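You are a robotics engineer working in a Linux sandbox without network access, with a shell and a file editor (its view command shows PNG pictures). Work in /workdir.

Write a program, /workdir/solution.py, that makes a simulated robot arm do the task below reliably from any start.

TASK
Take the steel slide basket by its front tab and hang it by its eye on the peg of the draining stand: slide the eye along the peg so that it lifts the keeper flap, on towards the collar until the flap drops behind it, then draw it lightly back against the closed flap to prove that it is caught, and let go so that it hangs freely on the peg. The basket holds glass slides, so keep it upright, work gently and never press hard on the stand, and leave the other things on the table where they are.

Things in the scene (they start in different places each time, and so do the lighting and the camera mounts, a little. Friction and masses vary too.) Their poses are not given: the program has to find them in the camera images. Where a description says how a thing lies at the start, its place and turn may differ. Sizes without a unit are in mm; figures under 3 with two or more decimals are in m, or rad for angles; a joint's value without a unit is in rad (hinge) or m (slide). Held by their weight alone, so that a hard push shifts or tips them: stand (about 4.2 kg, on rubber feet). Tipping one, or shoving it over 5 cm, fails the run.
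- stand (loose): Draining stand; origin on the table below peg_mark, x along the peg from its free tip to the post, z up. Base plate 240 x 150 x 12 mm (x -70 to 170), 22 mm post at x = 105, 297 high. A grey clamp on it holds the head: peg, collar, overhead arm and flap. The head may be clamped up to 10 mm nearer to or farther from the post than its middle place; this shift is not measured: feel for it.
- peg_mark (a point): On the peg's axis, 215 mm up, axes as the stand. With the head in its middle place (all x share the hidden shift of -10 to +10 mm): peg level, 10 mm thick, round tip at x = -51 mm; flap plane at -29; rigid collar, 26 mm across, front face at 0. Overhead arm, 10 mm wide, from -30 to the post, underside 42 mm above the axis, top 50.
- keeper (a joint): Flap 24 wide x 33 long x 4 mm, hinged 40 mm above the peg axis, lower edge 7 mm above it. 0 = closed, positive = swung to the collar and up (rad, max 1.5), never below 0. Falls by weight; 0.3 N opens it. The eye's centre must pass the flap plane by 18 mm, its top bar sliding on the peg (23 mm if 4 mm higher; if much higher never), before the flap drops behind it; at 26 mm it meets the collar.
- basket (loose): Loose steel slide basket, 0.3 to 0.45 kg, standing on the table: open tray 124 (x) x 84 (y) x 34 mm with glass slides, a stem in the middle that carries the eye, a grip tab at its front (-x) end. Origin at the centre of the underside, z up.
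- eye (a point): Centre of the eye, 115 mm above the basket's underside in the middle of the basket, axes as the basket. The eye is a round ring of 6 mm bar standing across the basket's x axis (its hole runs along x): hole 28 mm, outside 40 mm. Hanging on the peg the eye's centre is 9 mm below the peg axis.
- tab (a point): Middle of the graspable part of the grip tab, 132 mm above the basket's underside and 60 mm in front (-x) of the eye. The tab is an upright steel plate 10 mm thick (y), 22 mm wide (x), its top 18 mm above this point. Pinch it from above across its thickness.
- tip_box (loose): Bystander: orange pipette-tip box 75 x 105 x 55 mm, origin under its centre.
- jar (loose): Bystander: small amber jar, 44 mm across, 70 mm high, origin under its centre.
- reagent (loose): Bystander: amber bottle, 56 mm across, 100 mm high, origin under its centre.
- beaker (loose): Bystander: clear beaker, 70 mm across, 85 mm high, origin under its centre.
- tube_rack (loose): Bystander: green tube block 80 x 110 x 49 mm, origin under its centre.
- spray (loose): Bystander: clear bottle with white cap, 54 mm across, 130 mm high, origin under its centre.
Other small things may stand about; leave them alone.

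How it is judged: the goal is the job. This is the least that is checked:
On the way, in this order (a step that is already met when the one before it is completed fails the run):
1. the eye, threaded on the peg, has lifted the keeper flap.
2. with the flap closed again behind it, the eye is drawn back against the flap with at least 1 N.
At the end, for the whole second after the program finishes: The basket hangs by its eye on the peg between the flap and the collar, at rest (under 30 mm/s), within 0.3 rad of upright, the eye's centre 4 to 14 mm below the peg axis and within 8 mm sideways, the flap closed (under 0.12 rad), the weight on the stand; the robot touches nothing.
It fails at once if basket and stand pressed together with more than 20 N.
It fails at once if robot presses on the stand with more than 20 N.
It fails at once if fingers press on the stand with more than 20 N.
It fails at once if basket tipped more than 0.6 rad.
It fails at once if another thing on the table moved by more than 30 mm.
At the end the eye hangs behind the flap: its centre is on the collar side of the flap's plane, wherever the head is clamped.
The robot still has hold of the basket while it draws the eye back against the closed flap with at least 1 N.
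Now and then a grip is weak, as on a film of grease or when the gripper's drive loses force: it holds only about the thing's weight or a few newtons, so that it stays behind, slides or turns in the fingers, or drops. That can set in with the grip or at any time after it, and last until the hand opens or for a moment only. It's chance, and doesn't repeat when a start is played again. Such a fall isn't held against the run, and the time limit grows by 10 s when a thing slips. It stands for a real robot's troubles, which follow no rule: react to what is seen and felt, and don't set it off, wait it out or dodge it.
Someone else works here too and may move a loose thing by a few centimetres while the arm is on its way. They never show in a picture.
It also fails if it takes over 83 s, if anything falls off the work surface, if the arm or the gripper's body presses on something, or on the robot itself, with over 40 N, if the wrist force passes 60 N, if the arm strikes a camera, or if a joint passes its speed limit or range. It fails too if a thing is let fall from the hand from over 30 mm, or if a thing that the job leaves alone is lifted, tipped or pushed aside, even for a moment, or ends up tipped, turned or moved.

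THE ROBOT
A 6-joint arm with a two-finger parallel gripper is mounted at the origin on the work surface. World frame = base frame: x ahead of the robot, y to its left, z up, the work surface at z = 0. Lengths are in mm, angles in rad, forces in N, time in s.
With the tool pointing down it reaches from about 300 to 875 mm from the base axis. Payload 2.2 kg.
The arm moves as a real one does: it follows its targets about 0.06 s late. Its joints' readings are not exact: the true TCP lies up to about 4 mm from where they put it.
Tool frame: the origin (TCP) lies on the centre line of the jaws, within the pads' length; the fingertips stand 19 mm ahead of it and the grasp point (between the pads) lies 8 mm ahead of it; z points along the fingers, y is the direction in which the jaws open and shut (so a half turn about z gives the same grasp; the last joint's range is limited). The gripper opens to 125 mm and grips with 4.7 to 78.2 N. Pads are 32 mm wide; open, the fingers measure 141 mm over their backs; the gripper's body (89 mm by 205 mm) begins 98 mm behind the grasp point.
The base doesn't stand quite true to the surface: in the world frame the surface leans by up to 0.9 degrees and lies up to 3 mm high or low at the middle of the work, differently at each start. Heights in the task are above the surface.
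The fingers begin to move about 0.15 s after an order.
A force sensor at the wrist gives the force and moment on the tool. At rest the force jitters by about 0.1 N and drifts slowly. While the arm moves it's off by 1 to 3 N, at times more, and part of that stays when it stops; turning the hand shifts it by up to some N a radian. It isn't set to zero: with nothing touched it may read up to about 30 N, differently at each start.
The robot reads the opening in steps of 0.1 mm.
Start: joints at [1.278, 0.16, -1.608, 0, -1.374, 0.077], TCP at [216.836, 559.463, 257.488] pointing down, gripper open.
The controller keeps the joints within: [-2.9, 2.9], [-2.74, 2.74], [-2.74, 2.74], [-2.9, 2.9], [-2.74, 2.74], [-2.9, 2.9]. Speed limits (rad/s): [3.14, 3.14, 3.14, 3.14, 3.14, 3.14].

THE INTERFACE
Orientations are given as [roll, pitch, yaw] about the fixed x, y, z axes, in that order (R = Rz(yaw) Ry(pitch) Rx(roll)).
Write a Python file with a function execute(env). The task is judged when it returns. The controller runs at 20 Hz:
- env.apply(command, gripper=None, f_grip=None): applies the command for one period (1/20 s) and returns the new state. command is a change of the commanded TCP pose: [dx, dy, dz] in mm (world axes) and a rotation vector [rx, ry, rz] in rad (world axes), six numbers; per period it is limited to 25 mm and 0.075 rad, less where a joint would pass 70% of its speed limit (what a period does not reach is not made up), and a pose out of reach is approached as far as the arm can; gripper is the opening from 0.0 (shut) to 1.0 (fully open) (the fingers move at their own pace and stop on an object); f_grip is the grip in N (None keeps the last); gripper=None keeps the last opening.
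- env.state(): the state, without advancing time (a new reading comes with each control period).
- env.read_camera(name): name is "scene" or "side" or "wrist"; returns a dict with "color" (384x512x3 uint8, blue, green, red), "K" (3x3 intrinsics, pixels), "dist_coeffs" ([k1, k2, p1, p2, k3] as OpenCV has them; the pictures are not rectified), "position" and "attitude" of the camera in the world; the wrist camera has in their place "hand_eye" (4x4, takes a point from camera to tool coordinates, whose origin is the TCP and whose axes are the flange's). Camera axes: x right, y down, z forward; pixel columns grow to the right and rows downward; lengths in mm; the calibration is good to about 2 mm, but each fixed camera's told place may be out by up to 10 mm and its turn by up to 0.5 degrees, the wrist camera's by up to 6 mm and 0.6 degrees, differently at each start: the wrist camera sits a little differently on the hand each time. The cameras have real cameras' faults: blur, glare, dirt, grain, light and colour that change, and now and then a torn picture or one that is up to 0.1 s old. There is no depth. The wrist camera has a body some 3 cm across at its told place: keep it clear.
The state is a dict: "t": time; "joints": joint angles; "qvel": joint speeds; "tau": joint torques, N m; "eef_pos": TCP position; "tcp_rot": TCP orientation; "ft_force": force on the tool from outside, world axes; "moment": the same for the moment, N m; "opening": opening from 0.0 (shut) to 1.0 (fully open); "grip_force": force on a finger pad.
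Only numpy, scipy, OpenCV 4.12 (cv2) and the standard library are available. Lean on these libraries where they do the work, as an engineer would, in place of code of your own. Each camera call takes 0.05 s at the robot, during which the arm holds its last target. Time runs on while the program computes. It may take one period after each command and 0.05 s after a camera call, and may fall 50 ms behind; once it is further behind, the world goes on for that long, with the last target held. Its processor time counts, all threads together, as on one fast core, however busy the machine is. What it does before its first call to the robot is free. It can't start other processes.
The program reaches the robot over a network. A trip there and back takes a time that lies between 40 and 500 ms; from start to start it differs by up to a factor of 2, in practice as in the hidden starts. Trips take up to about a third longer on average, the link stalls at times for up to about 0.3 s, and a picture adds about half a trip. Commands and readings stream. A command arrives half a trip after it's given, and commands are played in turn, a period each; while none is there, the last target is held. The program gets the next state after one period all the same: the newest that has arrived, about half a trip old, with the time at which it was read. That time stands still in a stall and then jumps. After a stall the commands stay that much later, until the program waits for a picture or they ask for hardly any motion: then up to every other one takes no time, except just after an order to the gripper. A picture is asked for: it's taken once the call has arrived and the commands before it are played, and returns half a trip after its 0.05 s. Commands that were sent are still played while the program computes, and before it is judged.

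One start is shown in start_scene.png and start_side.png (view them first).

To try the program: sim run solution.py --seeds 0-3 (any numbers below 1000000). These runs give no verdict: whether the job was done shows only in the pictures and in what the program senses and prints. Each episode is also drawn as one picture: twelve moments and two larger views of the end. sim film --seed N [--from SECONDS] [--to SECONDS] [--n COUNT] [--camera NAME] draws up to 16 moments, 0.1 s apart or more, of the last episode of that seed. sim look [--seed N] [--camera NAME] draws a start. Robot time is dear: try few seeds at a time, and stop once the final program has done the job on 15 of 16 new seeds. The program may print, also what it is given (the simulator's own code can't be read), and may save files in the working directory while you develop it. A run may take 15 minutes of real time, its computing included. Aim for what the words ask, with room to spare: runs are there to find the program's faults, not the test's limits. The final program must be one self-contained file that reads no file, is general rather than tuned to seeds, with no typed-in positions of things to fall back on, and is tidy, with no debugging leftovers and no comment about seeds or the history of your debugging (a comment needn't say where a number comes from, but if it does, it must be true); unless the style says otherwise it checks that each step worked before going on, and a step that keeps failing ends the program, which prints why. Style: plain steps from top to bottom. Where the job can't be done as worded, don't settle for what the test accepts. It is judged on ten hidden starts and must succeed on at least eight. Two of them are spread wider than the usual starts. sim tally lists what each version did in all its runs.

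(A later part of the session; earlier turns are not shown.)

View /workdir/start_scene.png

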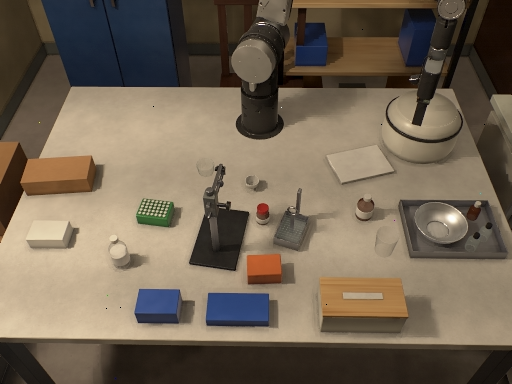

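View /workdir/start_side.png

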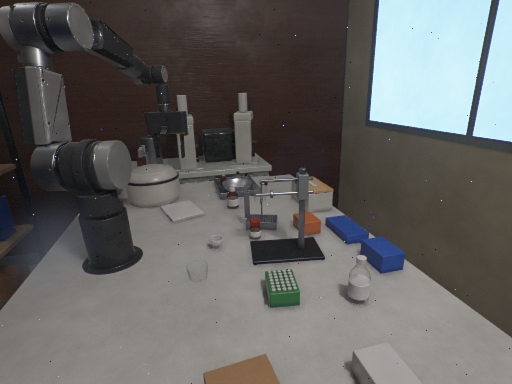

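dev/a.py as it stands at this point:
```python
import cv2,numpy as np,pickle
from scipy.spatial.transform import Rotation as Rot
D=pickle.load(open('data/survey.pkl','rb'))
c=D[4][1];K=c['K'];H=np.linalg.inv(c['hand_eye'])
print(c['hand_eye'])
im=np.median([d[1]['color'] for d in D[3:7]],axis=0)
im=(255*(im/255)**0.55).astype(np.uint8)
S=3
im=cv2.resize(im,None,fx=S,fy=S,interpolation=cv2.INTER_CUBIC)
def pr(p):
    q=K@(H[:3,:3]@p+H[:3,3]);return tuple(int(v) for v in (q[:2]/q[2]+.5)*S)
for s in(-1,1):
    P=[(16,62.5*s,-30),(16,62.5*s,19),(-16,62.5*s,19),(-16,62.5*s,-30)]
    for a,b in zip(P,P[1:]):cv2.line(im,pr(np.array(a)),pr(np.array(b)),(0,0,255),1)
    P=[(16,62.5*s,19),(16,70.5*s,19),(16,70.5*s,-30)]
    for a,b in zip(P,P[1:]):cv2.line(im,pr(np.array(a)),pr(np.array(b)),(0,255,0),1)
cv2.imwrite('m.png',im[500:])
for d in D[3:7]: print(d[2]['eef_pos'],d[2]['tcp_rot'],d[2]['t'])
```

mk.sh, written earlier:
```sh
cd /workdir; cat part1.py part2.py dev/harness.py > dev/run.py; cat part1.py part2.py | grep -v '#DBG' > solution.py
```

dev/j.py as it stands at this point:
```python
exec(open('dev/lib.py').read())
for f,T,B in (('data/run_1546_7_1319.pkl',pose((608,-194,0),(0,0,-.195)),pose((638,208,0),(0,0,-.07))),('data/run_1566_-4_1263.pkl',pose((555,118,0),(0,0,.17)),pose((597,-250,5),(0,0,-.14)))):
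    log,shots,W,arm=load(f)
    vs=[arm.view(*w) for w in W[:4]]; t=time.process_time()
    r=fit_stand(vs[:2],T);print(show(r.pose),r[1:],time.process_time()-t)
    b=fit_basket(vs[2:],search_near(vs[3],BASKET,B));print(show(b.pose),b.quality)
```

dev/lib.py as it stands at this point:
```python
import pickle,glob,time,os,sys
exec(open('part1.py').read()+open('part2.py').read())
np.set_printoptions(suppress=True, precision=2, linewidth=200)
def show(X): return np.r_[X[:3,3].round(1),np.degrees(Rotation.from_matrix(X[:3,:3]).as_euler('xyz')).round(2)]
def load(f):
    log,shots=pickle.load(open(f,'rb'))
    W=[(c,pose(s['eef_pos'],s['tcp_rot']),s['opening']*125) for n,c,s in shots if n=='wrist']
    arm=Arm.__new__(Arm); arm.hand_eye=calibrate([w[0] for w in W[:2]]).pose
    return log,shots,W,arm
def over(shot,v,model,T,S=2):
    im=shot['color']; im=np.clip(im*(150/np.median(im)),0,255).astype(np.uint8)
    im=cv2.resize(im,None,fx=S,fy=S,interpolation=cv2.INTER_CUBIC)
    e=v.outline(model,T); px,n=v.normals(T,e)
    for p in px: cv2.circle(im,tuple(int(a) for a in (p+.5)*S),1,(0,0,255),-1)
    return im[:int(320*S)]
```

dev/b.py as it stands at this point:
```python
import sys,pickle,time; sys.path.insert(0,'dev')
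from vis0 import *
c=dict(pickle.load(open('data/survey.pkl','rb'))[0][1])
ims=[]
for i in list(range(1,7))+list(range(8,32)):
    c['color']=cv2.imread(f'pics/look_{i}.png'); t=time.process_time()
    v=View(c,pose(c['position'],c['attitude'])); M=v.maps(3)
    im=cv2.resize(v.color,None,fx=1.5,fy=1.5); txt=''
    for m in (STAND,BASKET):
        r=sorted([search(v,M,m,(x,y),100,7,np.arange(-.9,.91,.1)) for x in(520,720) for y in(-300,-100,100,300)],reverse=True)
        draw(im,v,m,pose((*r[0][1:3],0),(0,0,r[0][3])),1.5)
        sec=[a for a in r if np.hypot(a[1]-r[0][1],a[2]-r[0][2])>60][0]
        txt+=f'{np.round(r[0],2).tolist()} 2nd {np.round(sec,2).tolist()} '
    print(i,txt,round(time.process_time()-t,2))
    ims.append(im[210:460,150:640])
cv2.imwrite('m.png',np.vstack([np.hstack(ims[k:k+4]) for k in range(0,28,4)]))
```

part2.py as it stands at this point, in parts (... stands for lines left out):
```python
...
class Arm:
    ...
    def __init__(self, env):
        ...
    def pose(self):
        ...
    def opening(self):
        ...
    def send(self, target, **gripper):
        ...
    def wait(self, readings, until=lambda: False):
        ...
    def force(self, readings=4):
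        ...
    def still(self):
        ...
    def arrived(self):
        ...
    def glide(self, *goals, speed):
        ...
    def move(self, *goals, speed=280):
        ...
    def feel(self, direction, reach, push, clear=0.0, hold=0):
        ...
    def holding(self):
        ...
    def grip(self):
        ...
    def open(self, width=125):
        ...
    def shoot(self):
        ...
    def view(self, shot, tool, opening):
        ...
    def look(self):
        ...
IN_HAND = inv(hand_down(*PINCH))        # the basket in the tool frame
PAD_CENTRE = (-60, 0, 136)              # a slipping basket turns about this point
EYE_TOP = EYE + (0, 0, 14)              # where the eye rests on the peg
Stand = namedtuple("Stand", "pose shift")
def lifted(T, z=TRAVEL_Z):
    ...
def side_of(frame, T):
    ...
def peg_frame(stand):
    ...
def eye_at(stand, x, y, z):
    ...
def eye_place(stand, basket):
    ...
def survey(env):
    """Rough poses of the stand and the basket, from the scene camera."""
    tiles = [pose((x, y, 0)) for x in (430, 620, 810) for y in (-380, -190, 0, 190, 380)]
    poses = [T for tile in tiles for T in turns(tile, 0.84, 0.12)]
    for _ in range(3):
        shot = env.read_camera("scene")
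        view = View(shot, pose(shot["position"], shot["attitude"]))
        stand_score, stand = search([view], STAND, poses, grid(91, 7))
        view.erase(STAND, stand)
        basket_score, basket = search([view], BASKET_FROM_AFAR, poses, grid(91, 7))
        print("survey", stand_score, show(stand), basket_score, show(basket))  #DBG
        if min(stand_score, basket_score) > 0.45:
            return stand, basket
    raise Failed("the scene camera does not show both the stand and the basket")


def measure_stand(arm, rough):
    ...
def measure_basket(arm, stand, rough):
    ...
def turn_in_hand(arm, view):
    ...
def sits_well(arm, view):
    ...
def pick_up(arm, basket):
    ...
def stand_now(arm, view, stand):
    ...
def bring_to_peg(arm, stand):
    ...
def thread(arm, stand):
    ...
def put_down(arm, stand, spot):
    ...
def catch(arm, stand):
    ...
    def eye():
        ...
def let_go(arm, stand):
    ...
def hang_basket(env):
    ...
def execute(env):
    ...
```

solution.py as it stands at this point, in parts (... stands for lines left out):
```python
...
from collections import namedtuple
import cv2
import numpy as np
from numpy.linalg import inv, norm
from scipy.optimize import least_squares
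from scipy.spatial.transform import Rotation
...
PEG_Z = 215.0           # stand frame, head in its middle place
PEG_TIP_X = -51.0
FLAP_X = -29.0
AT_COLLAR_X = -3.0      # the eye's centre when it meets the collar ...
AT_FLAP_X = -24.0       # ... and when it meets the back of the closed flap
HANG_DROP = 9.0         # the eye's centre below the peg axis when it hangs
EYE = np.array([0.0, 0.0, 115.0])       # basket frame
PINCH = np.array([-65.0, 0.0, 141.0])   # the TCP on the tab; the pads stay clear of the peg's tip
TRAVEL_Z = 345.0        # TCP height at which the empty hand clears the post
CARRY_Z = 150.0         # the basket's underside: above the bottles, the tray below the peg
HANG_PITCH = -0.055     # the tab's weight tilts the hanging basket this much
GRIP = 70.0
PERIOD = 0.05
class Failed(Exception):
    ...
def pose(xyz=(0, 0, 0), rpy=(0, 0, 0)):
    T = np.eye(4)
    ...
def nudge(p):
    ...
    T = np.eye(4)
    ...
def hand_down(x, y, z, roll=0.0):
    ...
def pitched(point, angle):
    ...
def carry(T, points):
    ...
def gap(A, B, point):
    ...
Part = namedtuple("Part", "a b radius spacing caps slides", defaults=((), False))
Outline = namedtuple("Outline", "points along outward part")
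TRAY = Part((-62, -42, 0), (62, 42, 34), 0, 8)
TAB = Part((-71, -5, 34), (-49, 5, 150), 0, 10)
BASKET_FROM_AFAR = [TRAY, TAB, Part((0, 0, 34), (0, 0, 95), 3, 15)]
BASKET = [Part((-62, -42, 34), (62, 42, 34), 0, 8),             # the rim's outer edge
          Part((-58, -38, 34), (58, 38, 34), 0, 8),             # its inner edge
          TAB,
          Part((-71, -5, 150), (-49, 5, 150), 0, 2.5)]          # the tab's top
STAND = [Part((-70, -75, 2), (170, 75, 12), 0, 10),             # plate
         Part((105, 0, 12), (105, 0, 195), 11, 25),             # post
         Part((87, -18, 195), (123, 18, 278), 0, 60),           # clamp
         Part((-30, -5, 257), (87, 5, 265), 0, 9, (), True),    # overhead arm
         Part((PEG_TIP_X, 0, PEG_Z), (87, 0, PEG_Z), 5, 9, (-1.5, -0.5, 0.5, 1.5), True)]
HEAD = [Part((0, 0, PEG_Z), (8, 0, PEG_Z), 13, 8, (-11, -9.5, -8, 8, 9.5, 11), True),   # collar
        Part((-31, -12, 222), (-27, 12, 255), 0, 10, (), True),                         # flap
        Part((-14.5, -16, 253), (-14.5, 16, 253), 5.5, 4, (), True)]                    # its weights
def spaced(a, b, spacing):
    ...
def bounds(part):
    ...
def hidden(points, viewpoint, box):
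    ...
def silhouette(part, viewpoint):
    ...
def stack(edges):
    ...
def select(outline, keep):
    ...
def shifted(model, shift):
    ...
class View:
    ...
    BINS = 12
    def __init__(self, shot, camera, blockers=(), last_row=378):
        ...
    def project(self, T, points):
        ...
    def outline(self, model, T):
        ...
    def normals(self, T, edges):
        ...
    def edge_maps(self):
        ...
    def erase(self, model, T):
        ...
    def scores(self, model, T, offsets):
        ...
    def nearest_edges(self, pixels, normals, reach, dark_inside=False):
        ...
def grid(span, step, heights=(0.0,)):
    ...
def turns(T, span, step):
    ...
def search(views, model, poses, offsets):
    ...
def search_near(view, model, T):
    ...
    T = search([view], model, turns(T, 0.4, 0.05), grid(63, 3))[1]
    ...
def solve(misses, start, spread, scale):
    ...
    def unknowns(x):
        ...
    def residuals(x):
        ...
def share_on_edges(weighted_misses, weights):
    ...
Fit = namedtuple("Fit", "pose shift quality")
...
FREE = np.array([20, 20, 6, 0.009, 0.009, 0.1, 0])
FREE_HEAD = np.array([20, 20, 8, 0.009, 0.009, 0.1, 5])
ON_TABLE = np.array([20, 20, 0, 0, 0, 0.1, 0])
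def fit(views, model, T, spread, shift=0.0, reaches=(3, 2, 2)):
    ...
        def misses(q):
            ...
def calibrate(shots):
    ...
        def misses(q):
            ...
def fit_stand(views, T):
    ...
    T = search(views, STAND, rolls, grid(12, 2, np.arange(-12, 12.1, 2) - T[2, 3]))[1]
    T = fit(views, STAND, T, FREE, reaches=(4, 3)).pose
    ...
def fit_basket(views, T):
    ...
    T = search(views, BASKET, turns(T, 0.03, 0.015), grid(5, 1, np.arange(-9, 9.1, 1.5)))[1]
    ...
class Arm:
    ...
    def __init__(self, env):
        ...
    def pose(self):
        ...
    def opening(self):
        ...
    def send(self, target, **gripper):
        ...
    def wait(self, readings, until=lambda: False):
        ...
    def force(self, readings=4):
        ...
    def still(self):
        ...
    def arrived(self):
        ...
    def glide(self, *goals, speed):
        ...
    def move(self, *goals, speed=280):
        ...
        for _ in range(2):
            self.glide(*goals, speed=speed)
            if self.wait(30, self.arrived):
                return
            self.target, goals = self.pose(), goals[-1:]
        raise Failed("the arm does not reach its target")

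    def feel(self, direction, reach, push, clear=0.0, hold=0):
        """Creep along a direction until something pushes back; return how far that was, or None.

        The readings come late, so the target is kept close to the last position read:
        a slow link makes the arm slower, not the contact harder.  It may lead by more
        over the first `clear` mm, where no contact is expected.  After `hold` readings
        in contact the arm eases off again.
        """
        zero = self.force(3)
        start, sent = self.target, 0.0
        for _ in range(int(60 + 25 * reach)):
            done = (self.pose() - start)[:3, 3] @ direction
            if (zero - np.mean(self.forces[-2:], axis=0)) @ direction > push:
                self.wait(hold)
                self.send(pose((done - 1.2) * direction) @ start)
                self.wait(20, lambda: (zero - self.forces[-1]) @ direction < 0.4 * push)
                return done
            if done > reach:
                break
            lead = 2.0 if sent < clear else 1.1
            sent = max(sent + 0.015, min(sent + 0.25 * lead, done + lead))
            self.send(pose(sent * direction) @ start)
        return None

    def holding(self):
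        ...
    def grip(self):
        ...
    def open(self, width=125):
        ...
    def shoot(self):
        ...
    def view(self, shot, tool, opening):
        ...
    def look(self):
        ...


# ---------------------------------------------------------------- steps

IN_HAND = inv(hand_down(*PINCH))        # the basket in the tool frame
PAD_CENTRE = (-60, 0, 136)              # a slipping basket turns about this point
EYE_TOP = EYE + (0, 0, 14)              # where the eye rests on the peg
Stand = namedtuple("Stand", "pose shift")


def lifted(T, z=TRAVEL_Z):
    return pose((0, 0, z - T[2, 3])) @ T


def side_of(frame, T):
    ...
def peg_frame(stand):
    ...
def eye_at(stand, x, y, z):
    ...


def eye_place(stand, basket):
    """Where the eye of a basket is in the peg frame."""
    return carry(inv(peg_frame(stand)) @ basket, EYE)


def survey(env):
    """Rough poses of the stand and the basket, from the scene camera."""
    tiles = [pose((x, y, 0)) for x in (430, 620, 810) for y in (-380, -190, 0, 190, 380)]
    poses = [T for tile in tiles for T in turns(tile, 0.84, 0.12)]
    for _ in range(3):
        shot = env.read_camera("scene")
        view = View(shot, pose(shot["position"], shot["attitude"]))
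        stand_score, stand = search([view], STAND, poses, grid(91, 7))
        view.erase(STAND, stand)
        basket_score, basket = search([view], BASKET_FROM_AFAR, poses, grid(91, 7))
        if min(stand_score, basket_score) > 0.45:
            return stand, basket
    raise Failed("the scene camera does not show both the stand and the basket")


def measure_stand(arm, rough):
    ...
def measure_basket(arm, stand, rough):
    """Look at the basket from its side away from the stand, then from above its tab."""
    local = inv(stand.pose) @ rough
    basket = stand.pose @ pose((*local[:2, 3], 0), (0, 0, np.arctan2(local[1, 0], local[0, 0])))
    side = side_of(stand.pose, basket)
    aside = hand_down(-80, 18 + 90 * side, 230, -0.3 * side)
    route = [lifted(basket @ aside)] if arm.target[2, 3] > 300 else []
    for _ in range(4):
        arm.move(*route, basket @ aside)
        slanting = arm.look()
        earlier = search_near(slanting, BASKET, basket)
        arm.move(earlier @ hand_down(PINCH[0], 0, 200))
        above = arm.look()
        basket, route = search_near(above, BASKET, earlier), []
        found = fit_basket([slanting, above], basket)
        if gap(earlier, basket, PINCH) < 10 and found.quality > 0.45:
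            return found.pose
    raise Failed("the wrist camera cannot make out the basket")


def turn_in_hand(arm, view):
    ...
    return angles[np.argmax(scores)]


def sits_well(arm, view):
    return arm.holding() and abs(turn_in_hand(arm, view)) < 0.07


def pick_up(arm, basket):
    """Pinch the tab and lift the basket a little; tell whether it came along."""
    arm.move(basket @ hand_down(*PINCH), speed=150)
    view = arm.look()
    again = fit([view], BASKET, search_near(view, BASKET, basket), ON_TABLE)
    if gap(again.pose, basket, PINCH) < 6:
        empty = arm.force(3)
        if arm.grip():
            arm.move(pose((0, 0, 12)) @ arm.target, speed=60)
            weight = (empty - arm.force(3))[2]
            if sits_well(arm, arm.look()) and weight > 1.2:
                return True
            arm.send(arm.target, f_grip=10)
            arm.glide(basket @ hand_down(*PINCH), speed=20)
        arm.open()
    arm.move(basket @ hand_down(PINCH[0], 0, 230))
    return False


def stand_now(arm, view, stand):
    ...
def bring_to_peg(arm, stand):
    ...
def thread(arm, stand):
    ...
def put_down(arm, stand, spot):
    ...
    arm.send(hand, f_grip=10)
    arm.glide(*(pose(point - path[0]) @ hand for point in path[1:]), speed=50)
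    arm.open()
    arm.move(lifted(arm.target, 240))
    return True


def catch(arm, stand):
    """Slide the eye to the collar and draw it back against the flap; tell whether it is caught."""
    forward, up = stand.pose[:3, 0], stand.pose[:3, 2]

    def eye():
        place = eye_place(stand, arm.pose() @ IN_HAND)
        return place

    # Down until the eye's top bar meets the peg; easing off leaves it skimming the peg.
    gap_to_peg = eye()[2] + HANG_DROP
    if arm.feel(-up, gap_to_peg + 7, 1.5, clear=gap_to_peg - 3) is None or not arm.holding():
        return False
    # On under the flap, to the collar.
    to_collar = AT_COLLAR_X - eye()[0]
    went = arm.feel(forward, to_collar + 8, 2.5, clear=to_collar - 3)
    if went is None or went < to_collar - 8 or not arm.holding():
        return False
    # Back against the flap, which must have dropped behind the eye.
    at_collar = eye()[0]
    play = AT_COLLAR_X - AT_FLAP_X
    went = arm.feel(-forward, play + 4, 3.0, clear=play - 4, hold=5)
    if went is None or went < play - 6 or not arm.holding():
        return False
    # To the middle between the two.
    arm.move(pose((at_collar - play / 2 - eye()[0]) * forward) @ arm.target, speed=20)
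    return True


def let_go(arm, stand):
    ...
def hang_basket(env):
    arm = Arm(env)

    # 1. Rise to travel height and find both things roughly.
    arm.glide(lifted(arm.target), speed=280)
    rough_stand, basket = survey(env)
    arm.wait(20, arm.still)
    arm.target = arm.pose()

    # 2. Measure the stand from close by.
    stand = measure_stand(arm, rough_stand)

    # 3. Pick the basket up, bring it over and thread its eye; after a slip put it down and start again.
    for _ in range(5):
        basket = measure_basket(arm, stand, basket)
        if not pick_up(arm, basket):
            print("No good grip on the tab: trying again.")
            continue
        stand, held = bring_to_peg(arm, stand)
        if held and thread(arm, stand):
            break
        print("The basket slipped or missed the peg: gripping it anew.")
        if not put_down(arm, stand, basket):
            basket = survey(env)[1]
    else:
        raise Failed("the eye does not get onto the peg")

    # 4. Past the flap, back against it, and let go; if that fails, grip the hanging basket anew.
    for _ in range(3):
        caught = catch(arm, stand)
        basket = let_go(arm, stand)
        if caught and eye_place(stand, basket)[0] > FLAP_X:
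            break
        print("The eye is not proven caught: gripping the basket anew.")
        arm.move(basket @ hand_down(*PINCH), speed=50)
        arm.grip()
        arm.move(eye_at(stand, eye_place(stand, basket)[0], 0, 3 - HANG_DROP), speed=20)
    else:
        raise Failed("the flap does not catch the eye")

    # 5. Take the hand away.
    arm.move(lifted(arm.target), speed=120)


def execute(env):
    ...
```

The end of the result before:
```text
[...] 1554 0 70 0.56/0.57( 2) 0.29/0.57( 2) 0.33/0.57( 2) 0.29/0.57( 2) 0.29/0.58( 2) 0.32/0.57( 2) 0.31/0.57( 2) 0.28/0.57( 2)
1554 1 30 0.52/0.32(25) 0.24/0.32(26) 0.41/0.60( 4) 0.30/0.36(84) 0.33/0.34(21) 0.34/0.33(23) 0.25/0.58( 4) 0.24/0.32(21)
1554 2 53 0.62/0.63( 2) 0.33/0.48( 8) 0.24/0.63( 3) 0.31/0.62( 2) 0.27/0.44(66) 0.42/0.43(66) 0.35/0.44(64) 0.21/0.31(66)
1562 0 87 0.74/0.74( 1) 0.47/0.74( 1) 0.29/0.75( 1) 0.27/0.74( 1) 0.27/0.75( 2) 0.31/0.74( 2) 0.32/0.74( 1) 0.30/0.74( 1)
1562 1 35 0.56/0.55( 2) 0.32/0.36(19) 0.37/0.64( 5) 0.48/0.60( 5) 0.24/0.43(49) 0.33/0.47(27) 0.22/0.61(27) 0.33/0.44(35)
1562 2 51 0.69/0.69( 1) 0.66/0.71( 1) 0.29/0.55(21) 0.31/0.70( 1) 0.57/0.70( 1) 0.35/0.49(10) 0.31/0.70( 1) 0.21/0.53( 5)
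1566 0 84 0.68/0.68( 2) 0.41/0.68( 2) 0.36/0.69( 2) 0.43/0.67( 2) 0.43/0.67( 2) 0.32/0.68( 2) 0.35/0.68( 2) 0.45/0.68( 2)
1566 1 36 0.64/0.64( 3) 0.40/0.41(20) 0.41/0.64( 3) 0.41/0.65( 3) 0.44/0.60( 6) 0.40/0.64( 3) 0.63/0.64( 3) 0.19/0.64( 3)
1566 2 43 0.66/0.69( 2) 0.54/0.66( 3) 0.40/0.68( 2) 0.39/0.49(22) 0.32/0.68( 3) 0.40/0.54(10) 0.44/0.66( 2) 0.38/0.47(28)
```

```bash
cd /workdir; python3 - <<'E'
s=open('part2.py').read()
a=s.index('def pick_up(');b=s.index('def catch(')
s=s[:a]+'''def lay_flat(arm):
    """Roll a basket that has turned in the fingers flat about its far edge, which is on the table, and let go."""
    angle, hand = turn_in_hand(arm, arm.look()), arm.target
    if angle > 0.04:
        tilted = hand @ IN_HAND @ pitched(PAD_CENTRE, angle)
        path = [carry(tilted @ pitched(FAR_EDGE, -share * angle), PAD_CENTRE) for share in (0, 0.3, 0.6, 0.85)]
        arm.send(hand, f_grip=6)
        arm.glide(*(pose(point - path[0]) @ hand for point in path[1:]), speed=50)
    arm.open()


def pick_up(arm, basket):
    """Pinch the tab and lift the basket a little; tell whether it came along."""
    arm.move(basket @ hand_down(*PINCH), speed=150)
    view = arm.look()
    again = fit([view], BASKET, search_near(view, BASKET, basket), ON_TABLE)
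    print(arm.state["t"], "at grasp", show(inv(basket) @ again.pose), again.quality)  #DBG
    if gap(again.pose, basket, PINCH) < 6:
        empty = arm.force(3)
        if arm.grip():
            arm.move(pose((0, 0, TEST_LIFT)) @ arm.target, speed=60)
            weight = (empty - arm.force(3))[2]
            print("weight", weight)  #DBG
            if weight > 1.2 and sits_well(arm, arm.look()):
                return True
        lay_flat(arm)
    arm.move(basket @ hand_down(PINCH[0], 0, 230))
    return False


def stand_beside(arm, view, stand):
    """The stand's place on the table, from a wrist picture taken beside it with the basket in hand."""
    view.blockers.append((arm.pose() @ IN_HAND, bounds(TRAY) + [[-4], [4]]))
    model = shifted(STAND + HEAD, stand.shift)
    found = fit([view], model, search_near(view, model, stand.pose), ON_TABLE)
    print("stand again", show(inv(stand.pose) @ found.pose), found.quality)  #DBG
    return found


def stand_in_scene(arm, stand):
    """The stand's pose by the scene camera: not true enough to aim by, but it shows any change."""
    view = scene_view(arm.env)
    found = fit([view], STAND, search_near(view, STAND, stand.pose), ON_TABLE)
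    print("in scene", show(inv(stand.pose) @ found.pose), found.quality)  #DBG
    return found.pose


def bring_to_peg(arm, stand):
    """Carry the eye to just in front of the peg's tip; return the stand and whether the grip has held."""
    side, tip = side_of(stand.pose, arm.target), (PEG_TIP_X, 0, PEG_Z)
    route = [pose((0, 0, CARRY_Z - TEST_LIFT)) @ arm.target]
    for _ in range(4):
        # Beside the head: is the stand still where it was measured?
        arm.move(*route, eye_at(stand, -30, 18 + 115 * side, HIGH), speed=160)
        marked, view, route = stand_in_scene(arm, stand), arm.look(), []
        if not sits_well(arm, view):
            return stand, False
        found = stand_beside(arm, view, stand)
        if found.quality < 0.5:
            continue
        if gap(found.pose, stand.pose, tip) > 5:
            stand = Stand(found.pose, stand.shift)
            continue
        # In front of the peg, coming down as late as possible: tall things may stand there.
        for x, z in ((PEG_TIP_X - 30, HIGH), (PEG_TIP_X - 11, 2)):
            arm.move(eye_at(stand, x, 0, z), speed=120)
            if not sits_well(arm, arm.look()):
                return stand, False
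            if gap(stand_in_scene(arm, stand), marked, tip) > 7:
                route = [eye_at(stand, PEG_TIP_X - 60, 0, HIGH), eye_at(stand, PEG_TIP_X - 60, 100 * side, HIGH)]
                break
        else:
            return stand, True
    raise Failed("the stand is not found staying in one place")


def thread(arm, stand):
    """Slide the eye over the peg's tip as far as the flap; tell whether it went on."""
    forward, start = stand.pose[:3, 0], arm.target
    reach = FLAP_X - 1 - eye_place(stand, arm.pose() @ IN_HAND)[0]
    blocked = arm.feel(forward, reach, 2.5, clear=reach)
    # With the peg through the eye the basket can only turn a little in the fingers.
    if blocked is None and arm.opening() > 8 and turn_in_hand(arm, arm.look()) < 0.28:
        return True
    arm.glide(start, speed=30)
    return False


def put_down(arm, stand, spot):
    """Take the basket back to its spot and let it go; tell whether it was still in the hand."""
    if arm.opening() > 8:
        side = side_of(stand.pose, spot)
        in_front = abs(eye_place(stand, arm.target @ IN_HAND)[1]) < 50
        route = [eye_at(stand, PEG_TIP_X - 30, y, HIGH) for y in (0, 130 * side)] if in_front else []
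        arm.move(*route, spot @ hand_down(*PINCH + (0, 0, CARRY_Z)), speed=160)
    if arm.opening() <= 8:
        arm.open()
        arm.move(lifted(arm.target))
        return False
    # If it has turned, the tray's far edge hangs lowest: touch down with that in its old place.
    touchdown = carry(spot @ pitched(FAR_EDGE, max(turn_in_hand(arm, arm.look()), 0)), PINCH)
    arm.move(pose(touchdown + (0, 0, 16) - arm.target[:3, 3]) @ arm.target, speed=100)
    arm.feel(-spot[:3, 2], 22, 1.5, clear=22)
    lay_flat(arm)
    arm.move(lifted(arm.target, 240))
    return True


'''+s[b:]
s=s.replace('''    return arm.holding() and abs(turn_in_hand(arm, view)) < 0.07''','''    return arm.holding() and turn_in_hand(arm, view) < 0.07''')
s=s.replace("found.quality > 0.45:\n            return found.pose","found.quality > 0.35:\n            return found.pose")
s=s.replace('''Stand = namedtuple(''','''FAR_EDGE = (62, 0, 0)                   # of the tray's underside
HIGH = CARRY_Z + EYE[2] - PEG_Z         # the carried eye above the peg
TEST_LIFT = 12.0
Stand = namedtuple(''')
s=s.replace('''def survey(env):''','''def scene_view(env):
    shot = env.read_camera("scene")
    return View(shot, pose(shot["position"], shot["attitude"]))


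def survey(env):''').replace('''        shot = env.read_camera("scene")
        view = View(shot, pose(shot["position"], shot["attitude"]))
''','''        view = scene_view(env)
''')
s=s.replace('''            if (zero - np.mean(self.forces[-2:], axis=0)) @ direction > push:
                self.wait(hold)
                self.send(pose((done - 1.2) * direction) @ start)
                self.wait(20, lambda: (zero - self.forces[-1]) @ direction < 0.4 * push)
                return done
''','''            if resistance() > push:
                self.wait(hold)
                if resistance() > 0.7 * push:
                    self.send(pose((done - 1.2) * direction) @ start)
                    self.wait(20, lambda: resistance() < 0.4 * push)
                    return done
''').replace('''        start, sent = self.target, 0.0
''','''        start, sent = self.target, 0.0

        def resistance():
            return (zero - np.mean(self.forces[-2:], axis=0)) @ direction

''').replace("clear=0.0, hold=0","clear=0.0, hold=2").replace('''After `hold` readings
        in contact the arm eases off again.''','''A contact counts when
        it lasts for `hold` readings; then the arm eases off again.''')
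s=s.replace('''        if not put_down(arm, stand, basket):
            basket = survey(env)[1]
''','''        if not put_down(arm, stand, basket):
            basket = survey(env)[1]
        if held:
            arm.move(lifted(arm.target))
            stand = measure_stand(arm, stand.pose)
''')
open('part2.py','w').write(s)
E
sh mk.sh; for s in $(seq 100 219); do sim look --seed $s >/dev/null; done; ls pics | grep look | wc -l
cat > dev/m.py <<'E'
exec(open('dev/lib.py').read().replace("exec(open('part1.py').read()+open('part2.py').read())","exec(open('solution.py').read())"))
c=dict(pickle.load(open('data/survey.pkl','rb'))[0][1])
class E:
    def read_camera(s,n): return c
ims=[];R=[]
for i in list(range(1,7))+list(range(8,32))+list(range(44,164)):
    c['color']=cv2.imread(f'pics/look_{i}.png')
    try: S,B=survey(E())
    except Failed: print(i,'fail'); continue
    v=scene_view(E()); sc=[v.scores(m,T,grid(0,1))[0] for m,T in((STAND,S),(BASKET_FROM_AFAR,B))]
    L=inv(S)@B; R.append([i,*sc,*S[:2,3],show(S)[5],*B[:2,3],show(B)[5],*carry(L,PINCH)[:2]])
    im=c['color'].copy()
    for m,T in((STAND,S),(BASKET_FROM_AFAR,B)):
        for p in v.project(T,v.outline(m,T).points): im[int(p[1]+.5),int(p[0]+.5)]=(0,0,255)
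    ims.append(im[140:300,110:420])
R=np.array(R); print(R.min(0),R.max(0),sep='\n'); print(R[abs(R[:,-1])<185])
o=np.argsort(R[:,2])[:24]; print(R[o,:3].T)
cv2.imwrite('m.png',cv2.resize(np.vstack([np.hstack([ims[j] for j in o[k:k+4]]) for k in range(0,24,4)]),None,fx=1.5,fy=1.5))
E
OMP_NUM_THREADS=1 python3 dev/m.py
```

View /workdir/m.png

```text
163
138 fail
[   1.      0.63    0.5   416.   -317.    -13.75  416.   -303.    -34.38 -284.02 -577.78]
[163.     0.85   0.86 655.   324.    13.75 690.   345.    34.38 143.96 620.78]
[[  31.      0.83    0.76  486.   -113.     -6.88  536.     56.     -6.88  -35.59  173.77]
 [  70.      0.83    0.76  571.    -14.      0.    507.    141.     20.63 -124.83  132.1 ]]
[[113.   134.    44.   155.    72.     6.   150.   124.   142.   161.    85.    89.    47.    61.   140.     1.    15.    22.    94.    11.    13.   123.     2.    57.  ]
 [  0.65   0.63   0.64   0.7    0.66   0.73   0.69   0.69   0.72   0.71   0.76   0.78   0.76   0.68   0.71   0.68   0.72   0.76   0.71   0.72   0.75   0.7    0.74   0.75]
 [  0.5    0.52   0.57   0.58   0.59   0.6    0.6    0.62   0.63   0.64   0.64   0.64   0.64   0.65   0.65   0.65   0.65   0.65   0.65   0.65   0.65   0.65   0.66   0.66]]
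```

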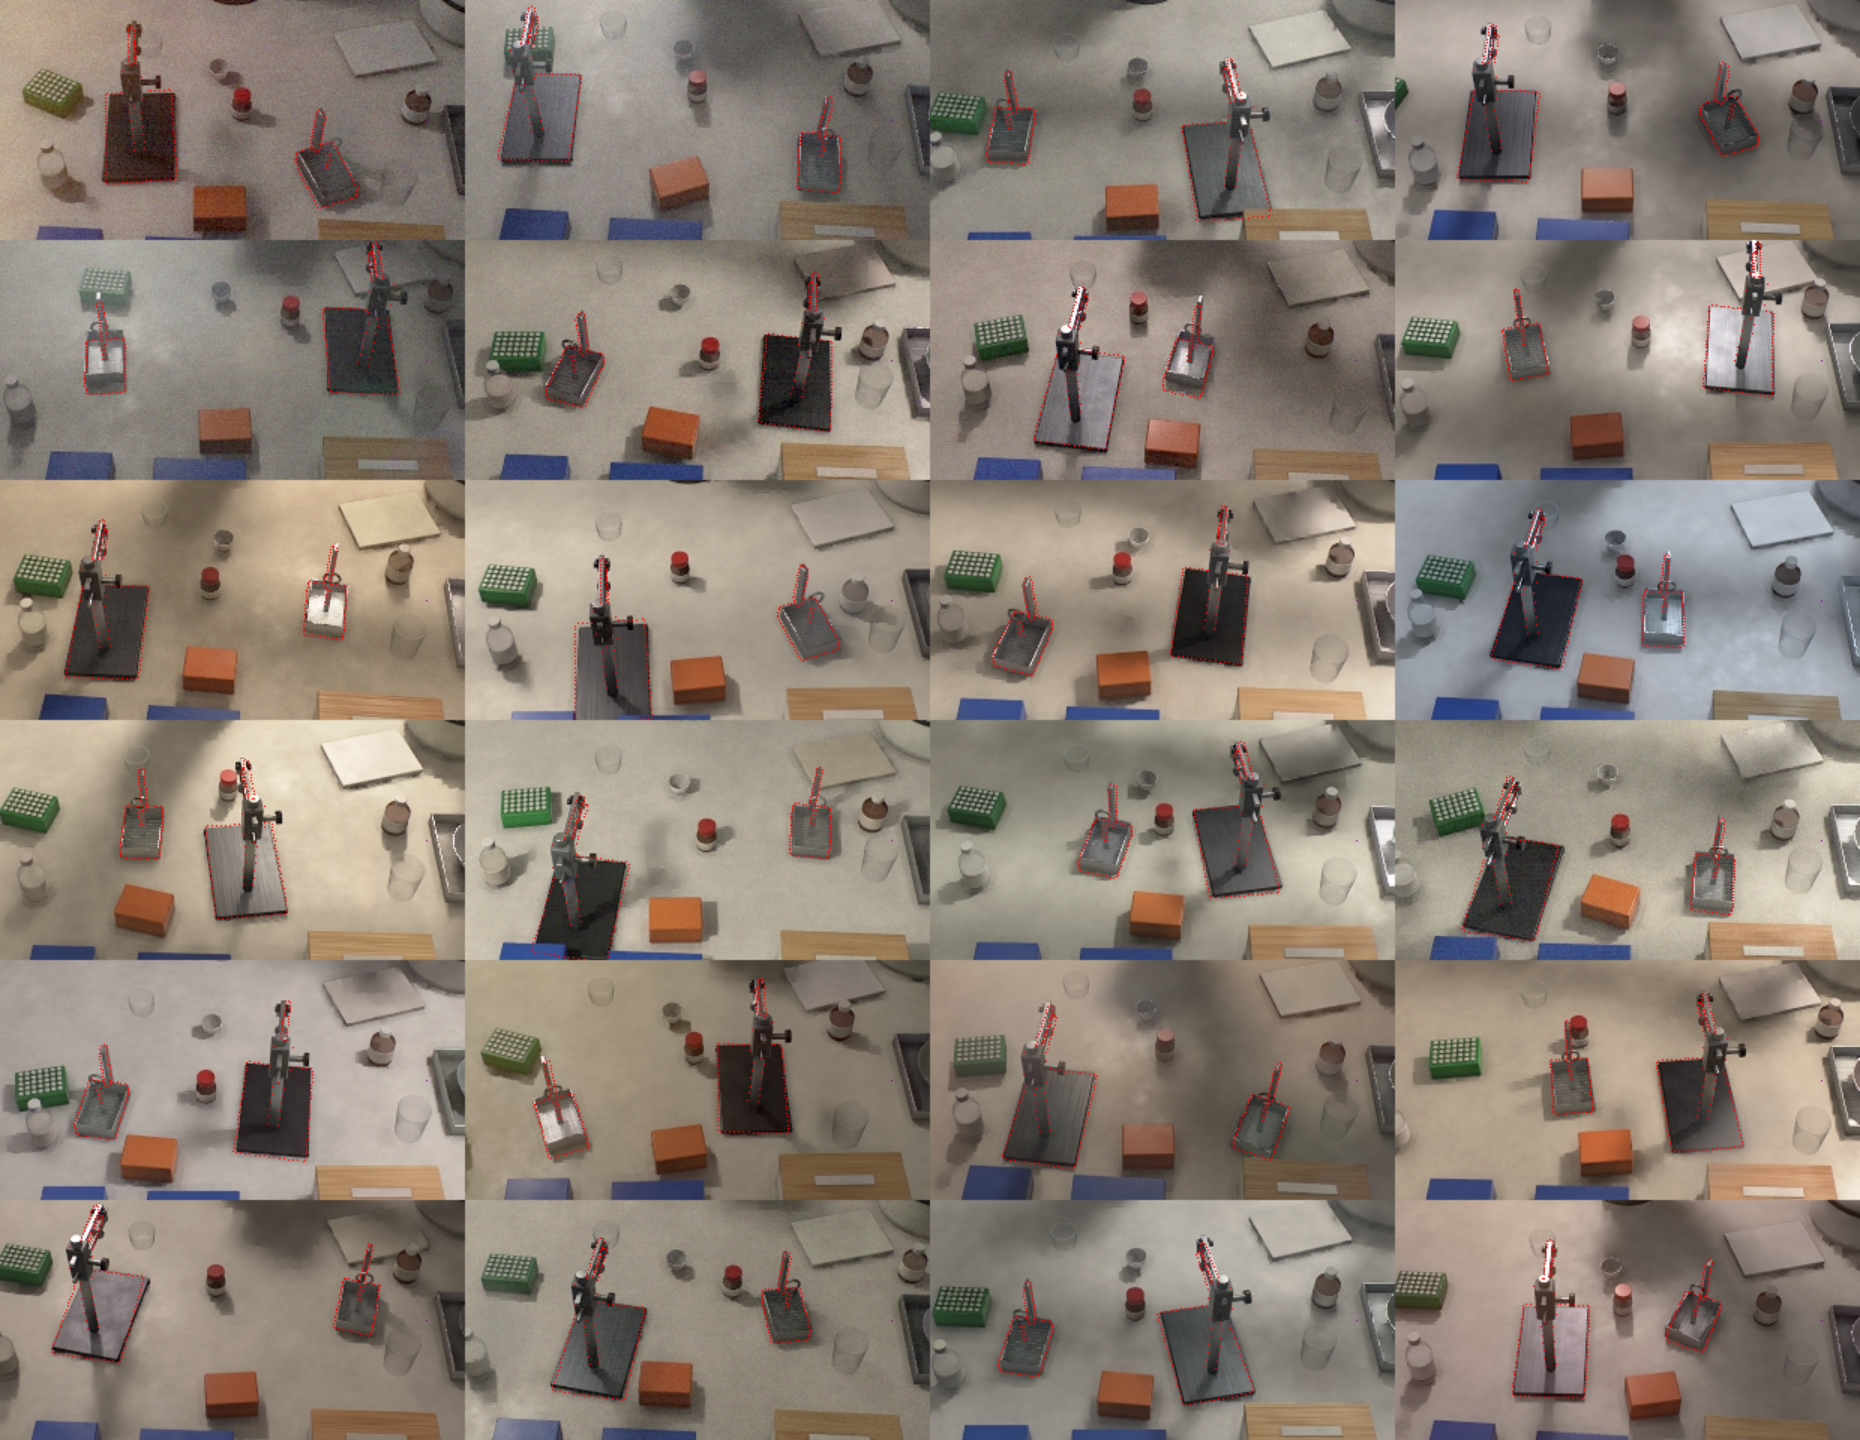

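```bash
cd /workdir; cat > dev/n.py <<'E'
exec(open('dev/lib.py').read())
c=dict(pickle.load(open('data/survey.pkl','rb'))[0][1])
class E:
    def read_camera(s,n): return c
c['color']=cv2.imread('pics/look_138.png')
try: survey(E())
except Failed: pass
cv2.imwrite('m.png',cv2.resize(c['color'],None,fx=2.5,fy=2.5))
E
python3 dev/n.py
```

View /workdir/m.png

```text
survey 0.65306973 [543.   -84.     0.     0.     0.    -6.88] 0.43085936 [529.   120.     0.     0.     0.    -6.88]
survey 0.65306973 [543.   -84.     0.     0.     0.    -6.88] 0.43085936 [529.   120.     0.     0.     0.    -6.88]
survey 0.65306973 [543.   -84.     0.     0.     0.    -6.88] 0.43085936 [529.   120.     0.     0.     0.    -6.88]
```

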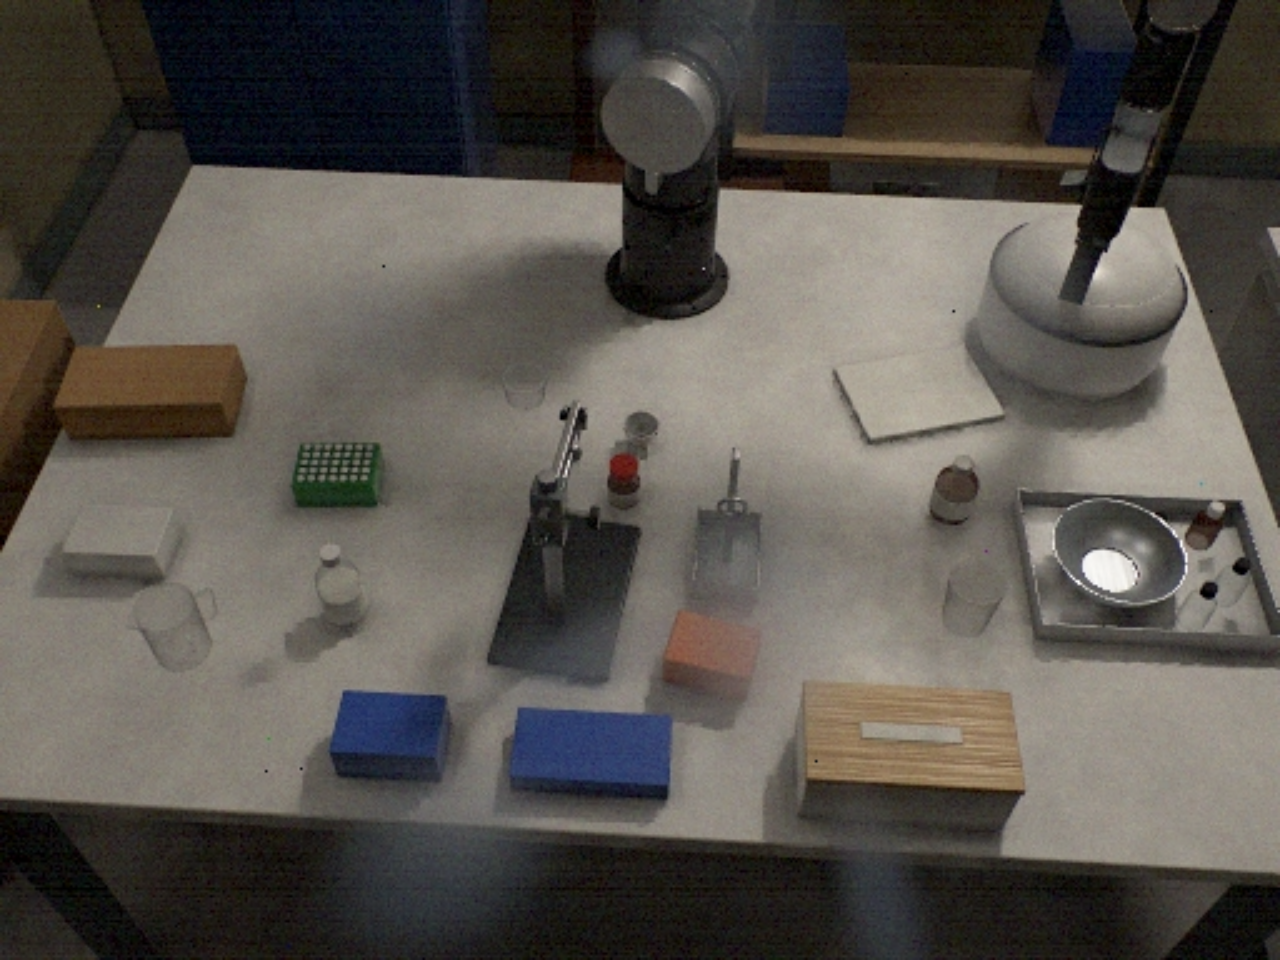

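```bash
cd /workdir; sed -i 's/if min(stand_score, basket_score) > 0.45:/if min(stand_score, basket_score) > 0.35:/' part2.py; sh mk.sh
cat > dev/inject.py <<'E'
_st={'left':None,'on':False,'done':False}
_ap=_Rec.apply
def _apply(s,c,gripper=None,f_grip=None):
    if _st['left'] is not None and not _st['done']:
        _st['left']-=1
        if _st['left']<=0: _st.update(on=True,done=True); print('INJECT',s.env.state()['t'])
    if gripper is not None and gripper>0: _st['on']=False
    if _st['on']: f_grip=4.7
    st=dict(_ap(s,c,gripper,f_grip))
    if _st['on']: st['grip_force']=70.
    return st
_Rec.apply=_apply
def _hook(name,n):
    f=globals()[name]
    def g(*a,**k):
        if _st['left'] is None: _st['left']=n
        return f(*a,**k)
    globals()[name]=g
E
(cat dev/run.py dev/inject.py; echo "_hook('stand_beside',25)") > dev/injA.py
(cat dev/run.py dev/inject.py; echo "_hook('thread',45)") > dev/injB.py
(cat dev/run.py dev/inject.py; echo "_hook('catch',90)") > dev/injC.py
sim run dev/injA.py --seeds 7; sim run dev/injB.py --seeds 8; sim run dev/injC.py --seeds 9
```

```text
seed 7: ran (69.02 s, 2.32 s of it while the program computed)
  peaks (forces smoothed over 0.04 s; joint_speed as a share of its limit): {'wrist_N': 7.43, 'joint_speed': 0.34}
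  printed:
    survey 0.8593436 [472.   204.     0.     0.     0.    -6.88] 0.8214888 [ 529.   -197.      0.      0.      0.     13.75]
    5.8417 stand [474.   193.     0.     0.     0.    -6.88] [476.3  189.9    6.4    0.17  -0.14  -6.46] [0.53 0.78] cam [  77.6    19.1  -184.2   -13.86    0.11   90.26] 1.0
    10.2583 basket [ 536.   -207.      5.5     0.1    -0.2    16.62] [ 537.   -206.      5.5     0.1    -0.2    16.62] [ 535.   -204.3     0.5     0.1     0.05   17.19] 0.5714285714285714
    11.8833 at grasp [0.9  0.   0.   0.   0.   0.07] 0.6753246753246753
    weight 3.4243453609141943
    14.1167 turn 0.02 0.67061967 9.61692258477287 69.93497014045715
    in scene [-4.9  15.3  -0.    0.    0.   -0.03] 0.9296875
    18.3583 turn 0.005 0.7105281 9.61692258477287 69.93444085121155
    stand again [ 1.1  -0.6  -0.   -0.    0.   -0.09] 0.8292682926829268
    INJECT 19.6667
    The basket slipped or missed the peg: gripping it anew.
    24.0833 turn 0.395 0.78283983 10.006797824696095 4.700200483202934
    28.1417 turn 0.395 0.79345423 10.006797824696095 4.699862971901894
    34.6833 basket [ 532.   -207.4     5.5     0.1    -0.2    17.19] [ 534.   -206.4     5.5     0.1    -0.2    17.19] [ 531.6  -204.3     0.1     0.21    0.13   17.78] 0.5584415584415584
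    36.0 at grasp [ 1.7  -0.5   0.    0.    0.    0.09] 0.6818181818181818
    weight 3.5358051200849285
    38.1667 turn 0.02 0.6816003 9.61692258477287 69.97970938682556
    in scene [-4.9  15.3  -0.   -0.    0.   -0.08] 0.9291338582677166
    42.4167 turn 0.005 0.71853864 9.61692258477287 69.98022794723511
    stand again [ 1.   -0.6  -0.    0.    0.    0.22] 0.8395061728395061
    44.4083 turn -0.01 0.69837064 9.61692258477287 69.97876524925232
    in scene [-4.9  15.4  -0.    0.    0.   -0.09] 0.9921259842519685
    45.8333 turn -0.01 0.6529917 9.61692258477287 69.97932314872742
    in scene [-4.9  15.4  -0.    0.    0.   -0.09] 0.984375
    49.9333 turn -0.01 0.60808307 9.61692258477287 69.97920155525208
    49.9333 eye [-29.55  -0.     1.89]
    52.7417 eye [-29.92  -0.36  -9.73]
    56.9917 eye [-1.65  0.21 -8.33]
    61.3917 eye [-22.29   0.21  -9.16]
    65.525 hanging [-10.03   2.23  -9.04] [ 0.8   2.2  -0.1   0.    0.    4.23] 0.4765625
    66.2583 hanging [-9.39  2.64 -8.95] [ 1.4   2.6  -0.1   0.    0.    4.13] 0.4609375
    The basket hangs on the peg behind the flap.
    data/run_1528_-10_1284.pkl
seed 7 drawn, picture: /workdir/pics/film_13_7.png
1 run
seed 8: stopped at 83.00 s: out of time (83.0 s, 3.48 s of it while the program computed)
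  peaks (forces smoothed over 0.04 s; joint_speed as a share of its limit): {'wrist_N': 7.2, 'joint_speed': 0.32}; upsets: ['basket was moved 16 mm at 12.8 s']
  printed:
    survey 0.7706269 [ 620. -211.    0.    0.    0.    0.] 0.68026775 [634.   176.     0.     0.     0.    20.63]
    6.975 stand [ 607.   -202.      0.      0.      0.     -1.43] [ 604.5  -203.6     4.      0.31    0.41   -0.94] [4.78 0.78] cam [  78.6    19.6  -184.7   -13.85   -0.13   89.75] 0.9895833333333334
    12.3417 basket [608.   182.     5.9    0.44   0.26  22.06] [609.   180.     5.9    0.44   0.27  20.63] [607.6  179.7    4.2   -0.07   0.8   21.16] 0.6470588235294118
    13.7417 at grasp [16.8   9.    0.2   0.    0.    0.24] 0.6538461538461539
    No good grip on the tab: trying again.
    17.775 basket [617.6  195.7    6.1    0.44   0.27  21.15] [617.6  193.7    6.1    0.44   0.27  21.15] [616.2  192.5    3.8   -0.07   1.01  21.01] 0.5973154362416108
    19.1917 at grasp [ 0.6   0.5   0.   -0.    0.    0.34] 0.7077922077922078
    weight 3.764301981159762
    21.375 turn -0.01 0.6343632 9.61692258477287 69.97265338897705
    in scene [21.7  -4.3   0.2  -0.    0.   -0.12] 0.9064748201438849
    24.8833 turn 0.005 0.6725479 9.61692258477287 69.97249960899353
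    stand again [ 0.2   2.3  -0.    0.    0.   -0.66] 0.7368421052631579
    27.0917 turn -0.01 0.67983365 9.61692258477287 69.9723207950592
    in scene [21.4  -5.    0.2  -0.    0.   -0.04] 0.8920863309352518
    28.5417 turn -0.025 0.6937885 9.61692258477287 69.97211694717407
    in scene [21.   -5.5   0.2   0.    0.    0.24] 0.8307692307692308
    INJECT 31.0667
    The basket slipped or missed the peg: gripping it anew.
    36.9083 turn 0.5 0.7875735 10.006797824696095 4.699741825461388
    41.9667 turn 0.515 0.67371607 10.006797824696095 4.699909463524818
    50.3833 stand [ 607.5  -203.6     4.      0.31    0.41   -0.94] [ 604.6  -204.2     4.4     0.16    0.58   -1.01] [3.96 0.73] cam [  78.7    19.6  -184.6   -13.85   -0.13   89.71] 1.0
    55.5333 basket [611.2  191.5    5.5    0.37   0.48  21.01] [613.2  189.5    5.5    0.35   0.49  19.58] [610.6  188.7    3.4   -0.12   1.08  20.62] 0.6490066225165563
    57.0167 at grasp [0.5  0.4  0.   0.   0.   0.07] 0.7337662337662337
    weight 3.6641606659904715
    59.2 turn 0.005 0.63971215 9.61692258477287 69.9816620349884
    in scene [21.2  -3.6   0.2   0.    0.   -0.13] 0.9
    62.8417 turn 0.005 0.6722677 9.61692258477287 69.98292803764343
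    stand again [ 0.2  2.6  0.   0.   0.  -0.4] 0.75
    64.9083 turn -0.01 0.6828775 9.61692258477287 69.98121500015259
    in scene [21.1  -4.5   0.2   0.    0.    0.08] 0.9076923076923077
    66.3583 turn -0.01 0.6940673 9.61692258477287 69.98170137405396
    in scene [20.9  -5.    0.2   0.    0.    0.31] 0.8625954198473282
    70.45 turn -0.025 0.6742482 9.61692258477287 69.98223066329956
    70.45 eye [-29.33   0.01   1.94]
    73.2583 eye [-29.82   0.3   -8.96]
    77.1583 eye [-2.32  0.29 -7.71]
    80.9083 eye [-23.37  -0.55  -8.35]
    data/run_1586_20_1269.pkl
seed 8 drawn, picture: /workdir/pics/film_14_8.png
1 run
seed 9: ran (60.46 s, 2.18 s of it while the program computed)
  peaks (forces smoothed over 0.04 s; joint_speed as a share of its limit): {'wrist_N': 8.17, 'joint_speed': 0.35}; upsets: ['basket was moved 22 mm at 9.6 s']
  printed:
    survey 0.74205256 [536.   190.     0.     0.     0.     6.88] 0.6599466 [557.   -77.     0.     0.     0.     6.88]
    5.6917 stand [535.   182.     0.     0.     0.     6.88] [536.4  179.4    2.1   -0.64   0.33   5.9 ] [-0.71  0.65] cam [  77.4    15.2  -184.1   -14.     -0.02   89.98] 1.0
    9.7417 basket [555.   -88.9    5.    -0.62   0.37   9.74] [536.   -97.9    5.    -0.62   0.37   9.74] [537.   -96.     9.5   -0.08   0.63  10.48] 0.39869281045751637
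    12.8833 basket [535.   -98.9    5.    -0.62   0.37   9.74] [537.   -98.9    5.    -0.62   0.37   9.74] [534.7  -96.6    3.8    0.04   0.45   9.97] 0.6887417218543046
    14.225 at grasp [ 0.8  -0.    0.    0.    0.   -0.08] 0.7597402597402597
    weight 3.8391375998441637
    16.55 turn 0.005 0.69233525 9.61692258477287 69.99878168106079
    in scene [ 5.1  10.    0.1   0.    0.    0.67] 0.8188405797101449
    19.975 turn 0.005 0.6993103 9.61692258477287 69.99920725822449
    stand again [0.2  0.   0.   0.   0.   0.27] 0.7246376811594203
    21.975 turn 0.005 0.68294716 9.61692258477287 69.99879956245422
    in scene [ 5.1  10.9   0.1   0.    0.    0.33] 0.9492753623188406
    23.4667 turn -0.01 0.70172805 9.61692258477287 69.99930739402771
    in scene [ 5.5  11.6   0.1   0.    0.    0.01] 0.920863309352518
    27.8083 turn 0.005 0.70344955 9.61692258477287 69.99883890151978
    27.8083 eye [-29.37  -0.06   1.93]
    30.5667 eye [-29.86  -0.35  -7.72]
    INJECT 32.3583
    36.2333 hanging [-11.57   2.35  -8.94] [-0.5   2.4   0.1   0.    0.    2.61] 0.5230769230769231
    37.2583 hanging [-11.18   0.92  -8.98] [-0.2   0.9   0.    0.    0.    1.49] 0.7619047619047619
    The eye is not proven caught: gripping the basket anew.
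    39.625 eye [-11.    -0.12  -6.35]
    41.725 eye [-11.59  -0.22  -8.58]
    44.3667 eye [-1.22 -0.27 -7.41]
    48.625 eye [-22.35   0.17  -8.14]
    53.05 hanging [-13.46  -0.73  -9.08] [-3.6  -0.7   0.1   0.    0.    1.11] 0.5333333333333333
    53.9167 hanging [-10.55  -0.9   -8.97] [-0.7  -0.9   0.1   0.    0.    1.16] 0.49242424242424243
    54.7333 hanging [-14.26  -1.68  -9.08] [-4.4  -1.7   0.1   0.    0.   -0.56] 0.5373134328358209
    55.5917 hanging [-11.03  -1.66  -8.9 ] [-1.2  -1.7   0.1   0.    0.   -0.33] 0.5984848484848485
    56.4333 hanging [-11.15   0.93  -8.95] [-1.3   0.9   0.1   0.    0.    2.49] 0.5454545454545454
    57.2833 hanging [-11.04   0.89  -8.94] [-1.2   0.9   0.1   0.    0.    2.73] 0.5648854961832062
    The basket hangs on the peg behind the flap.
    data/run_1563_34_1276.pkl
seed 9 drawn, picture: /workdir/pics/film_15_9.png
1 run
```

```bash
cd /workdir; cat > dev/o.py <<'E'
exec(open('dev/lib.py').read())
for f in sorted(glob.glob('data/run_*.pkl')):
    log,shots,W,arm=load(f)
    S=[(c,s) for n,c,s in shots if n=='wrist' and 50<s['opening']*125<80]
    if not S: continue
    t0=[l[3]['t'] for l in log if l[1] is not None and .4<l[1]<.7]
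    g=[np.log(cv2.GaussianBlur(c['color'].astype(np.float32).mean(2),(0,0),1)+10) for c,s in S]
    out=[]
    for (c,s),a in zip(S,g):
        r=[]
        for box in ((slice(165,205),slice(160,300)),(slice(10,60),slice(160,300))):
            w=np.eye(2,3,dtype=np.float32)
            try: w=cv2.findTransformECC(g[-1][box],a[box],w,cv2.MOTION_TRANSLATION)[1]
            except: w*=np.nan
            r.append(w[:,2])
        out.append('%.1fs(%.1f,%.1f)'%(s['t']-max(t for t in t0 if t<s['t']),*r[0]))
    print(f,*out)
    F=np.array([l[3]['ft_force'] for l in log])
E
python3 dev/o.py
```

```text
data/run_1528_-10_1284.pkl 1.2s(-0.5,-0.8) 2.0s(0.0,-0.0)
data/run_1545_7_1313.pkl 1.3s(0.2,-0.6) 2.1s(0.0,0.0)
data/run_1554_-10_1301.pkl 1.4s(-0.2,-0.9) 2.2s(-0.0,0.0)
data/run_1559_15_1300.pkl 1.4s(-1.4,-1.3) 2.2s(-0.9,-0.4) 3.0s(0.0,0.0)
data/run_1562_10_1300.pkl 1.3s(0.5,-3.4) 2.0s(0.0,-0.0)
data/run_1563_34_1276.pkl 1.4s(-3.4,2.1) 2.4s(-0.2,-3.8) 1.3s(-1.6,-3.7) 2.1s(-1.2,-4.1) 3.0s(-0.7,-2.0) 3.8s(-0.8,-2.3) 4.7s(-0.2,-0.9) 5.5s(0.0,0.0)
data/run_1566_-4_1263.pkl 0.7s(-1.0,-2.2) 1.1s(-0.1,0.9) 1.5s(-0.6,-0.5) 1.8s(0.0,-0.1) 2.2s(-0.0,-0.1) 2.5s(0.0,0.0) 2.9s(0.0,0.0) 3.2s(0.0,-0.0) 3.5s(0.0,-0.0) 3.9s(0.0,0.0) 4.2s(0.0,-0.1) 4.6s(-0.0,0.0)
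data/run_1572_40_1297.pkl 1.3s(-0.5,-3.6) 2.1s(-0.3,-0.9) 2.9s(-0.0,0.0)
```

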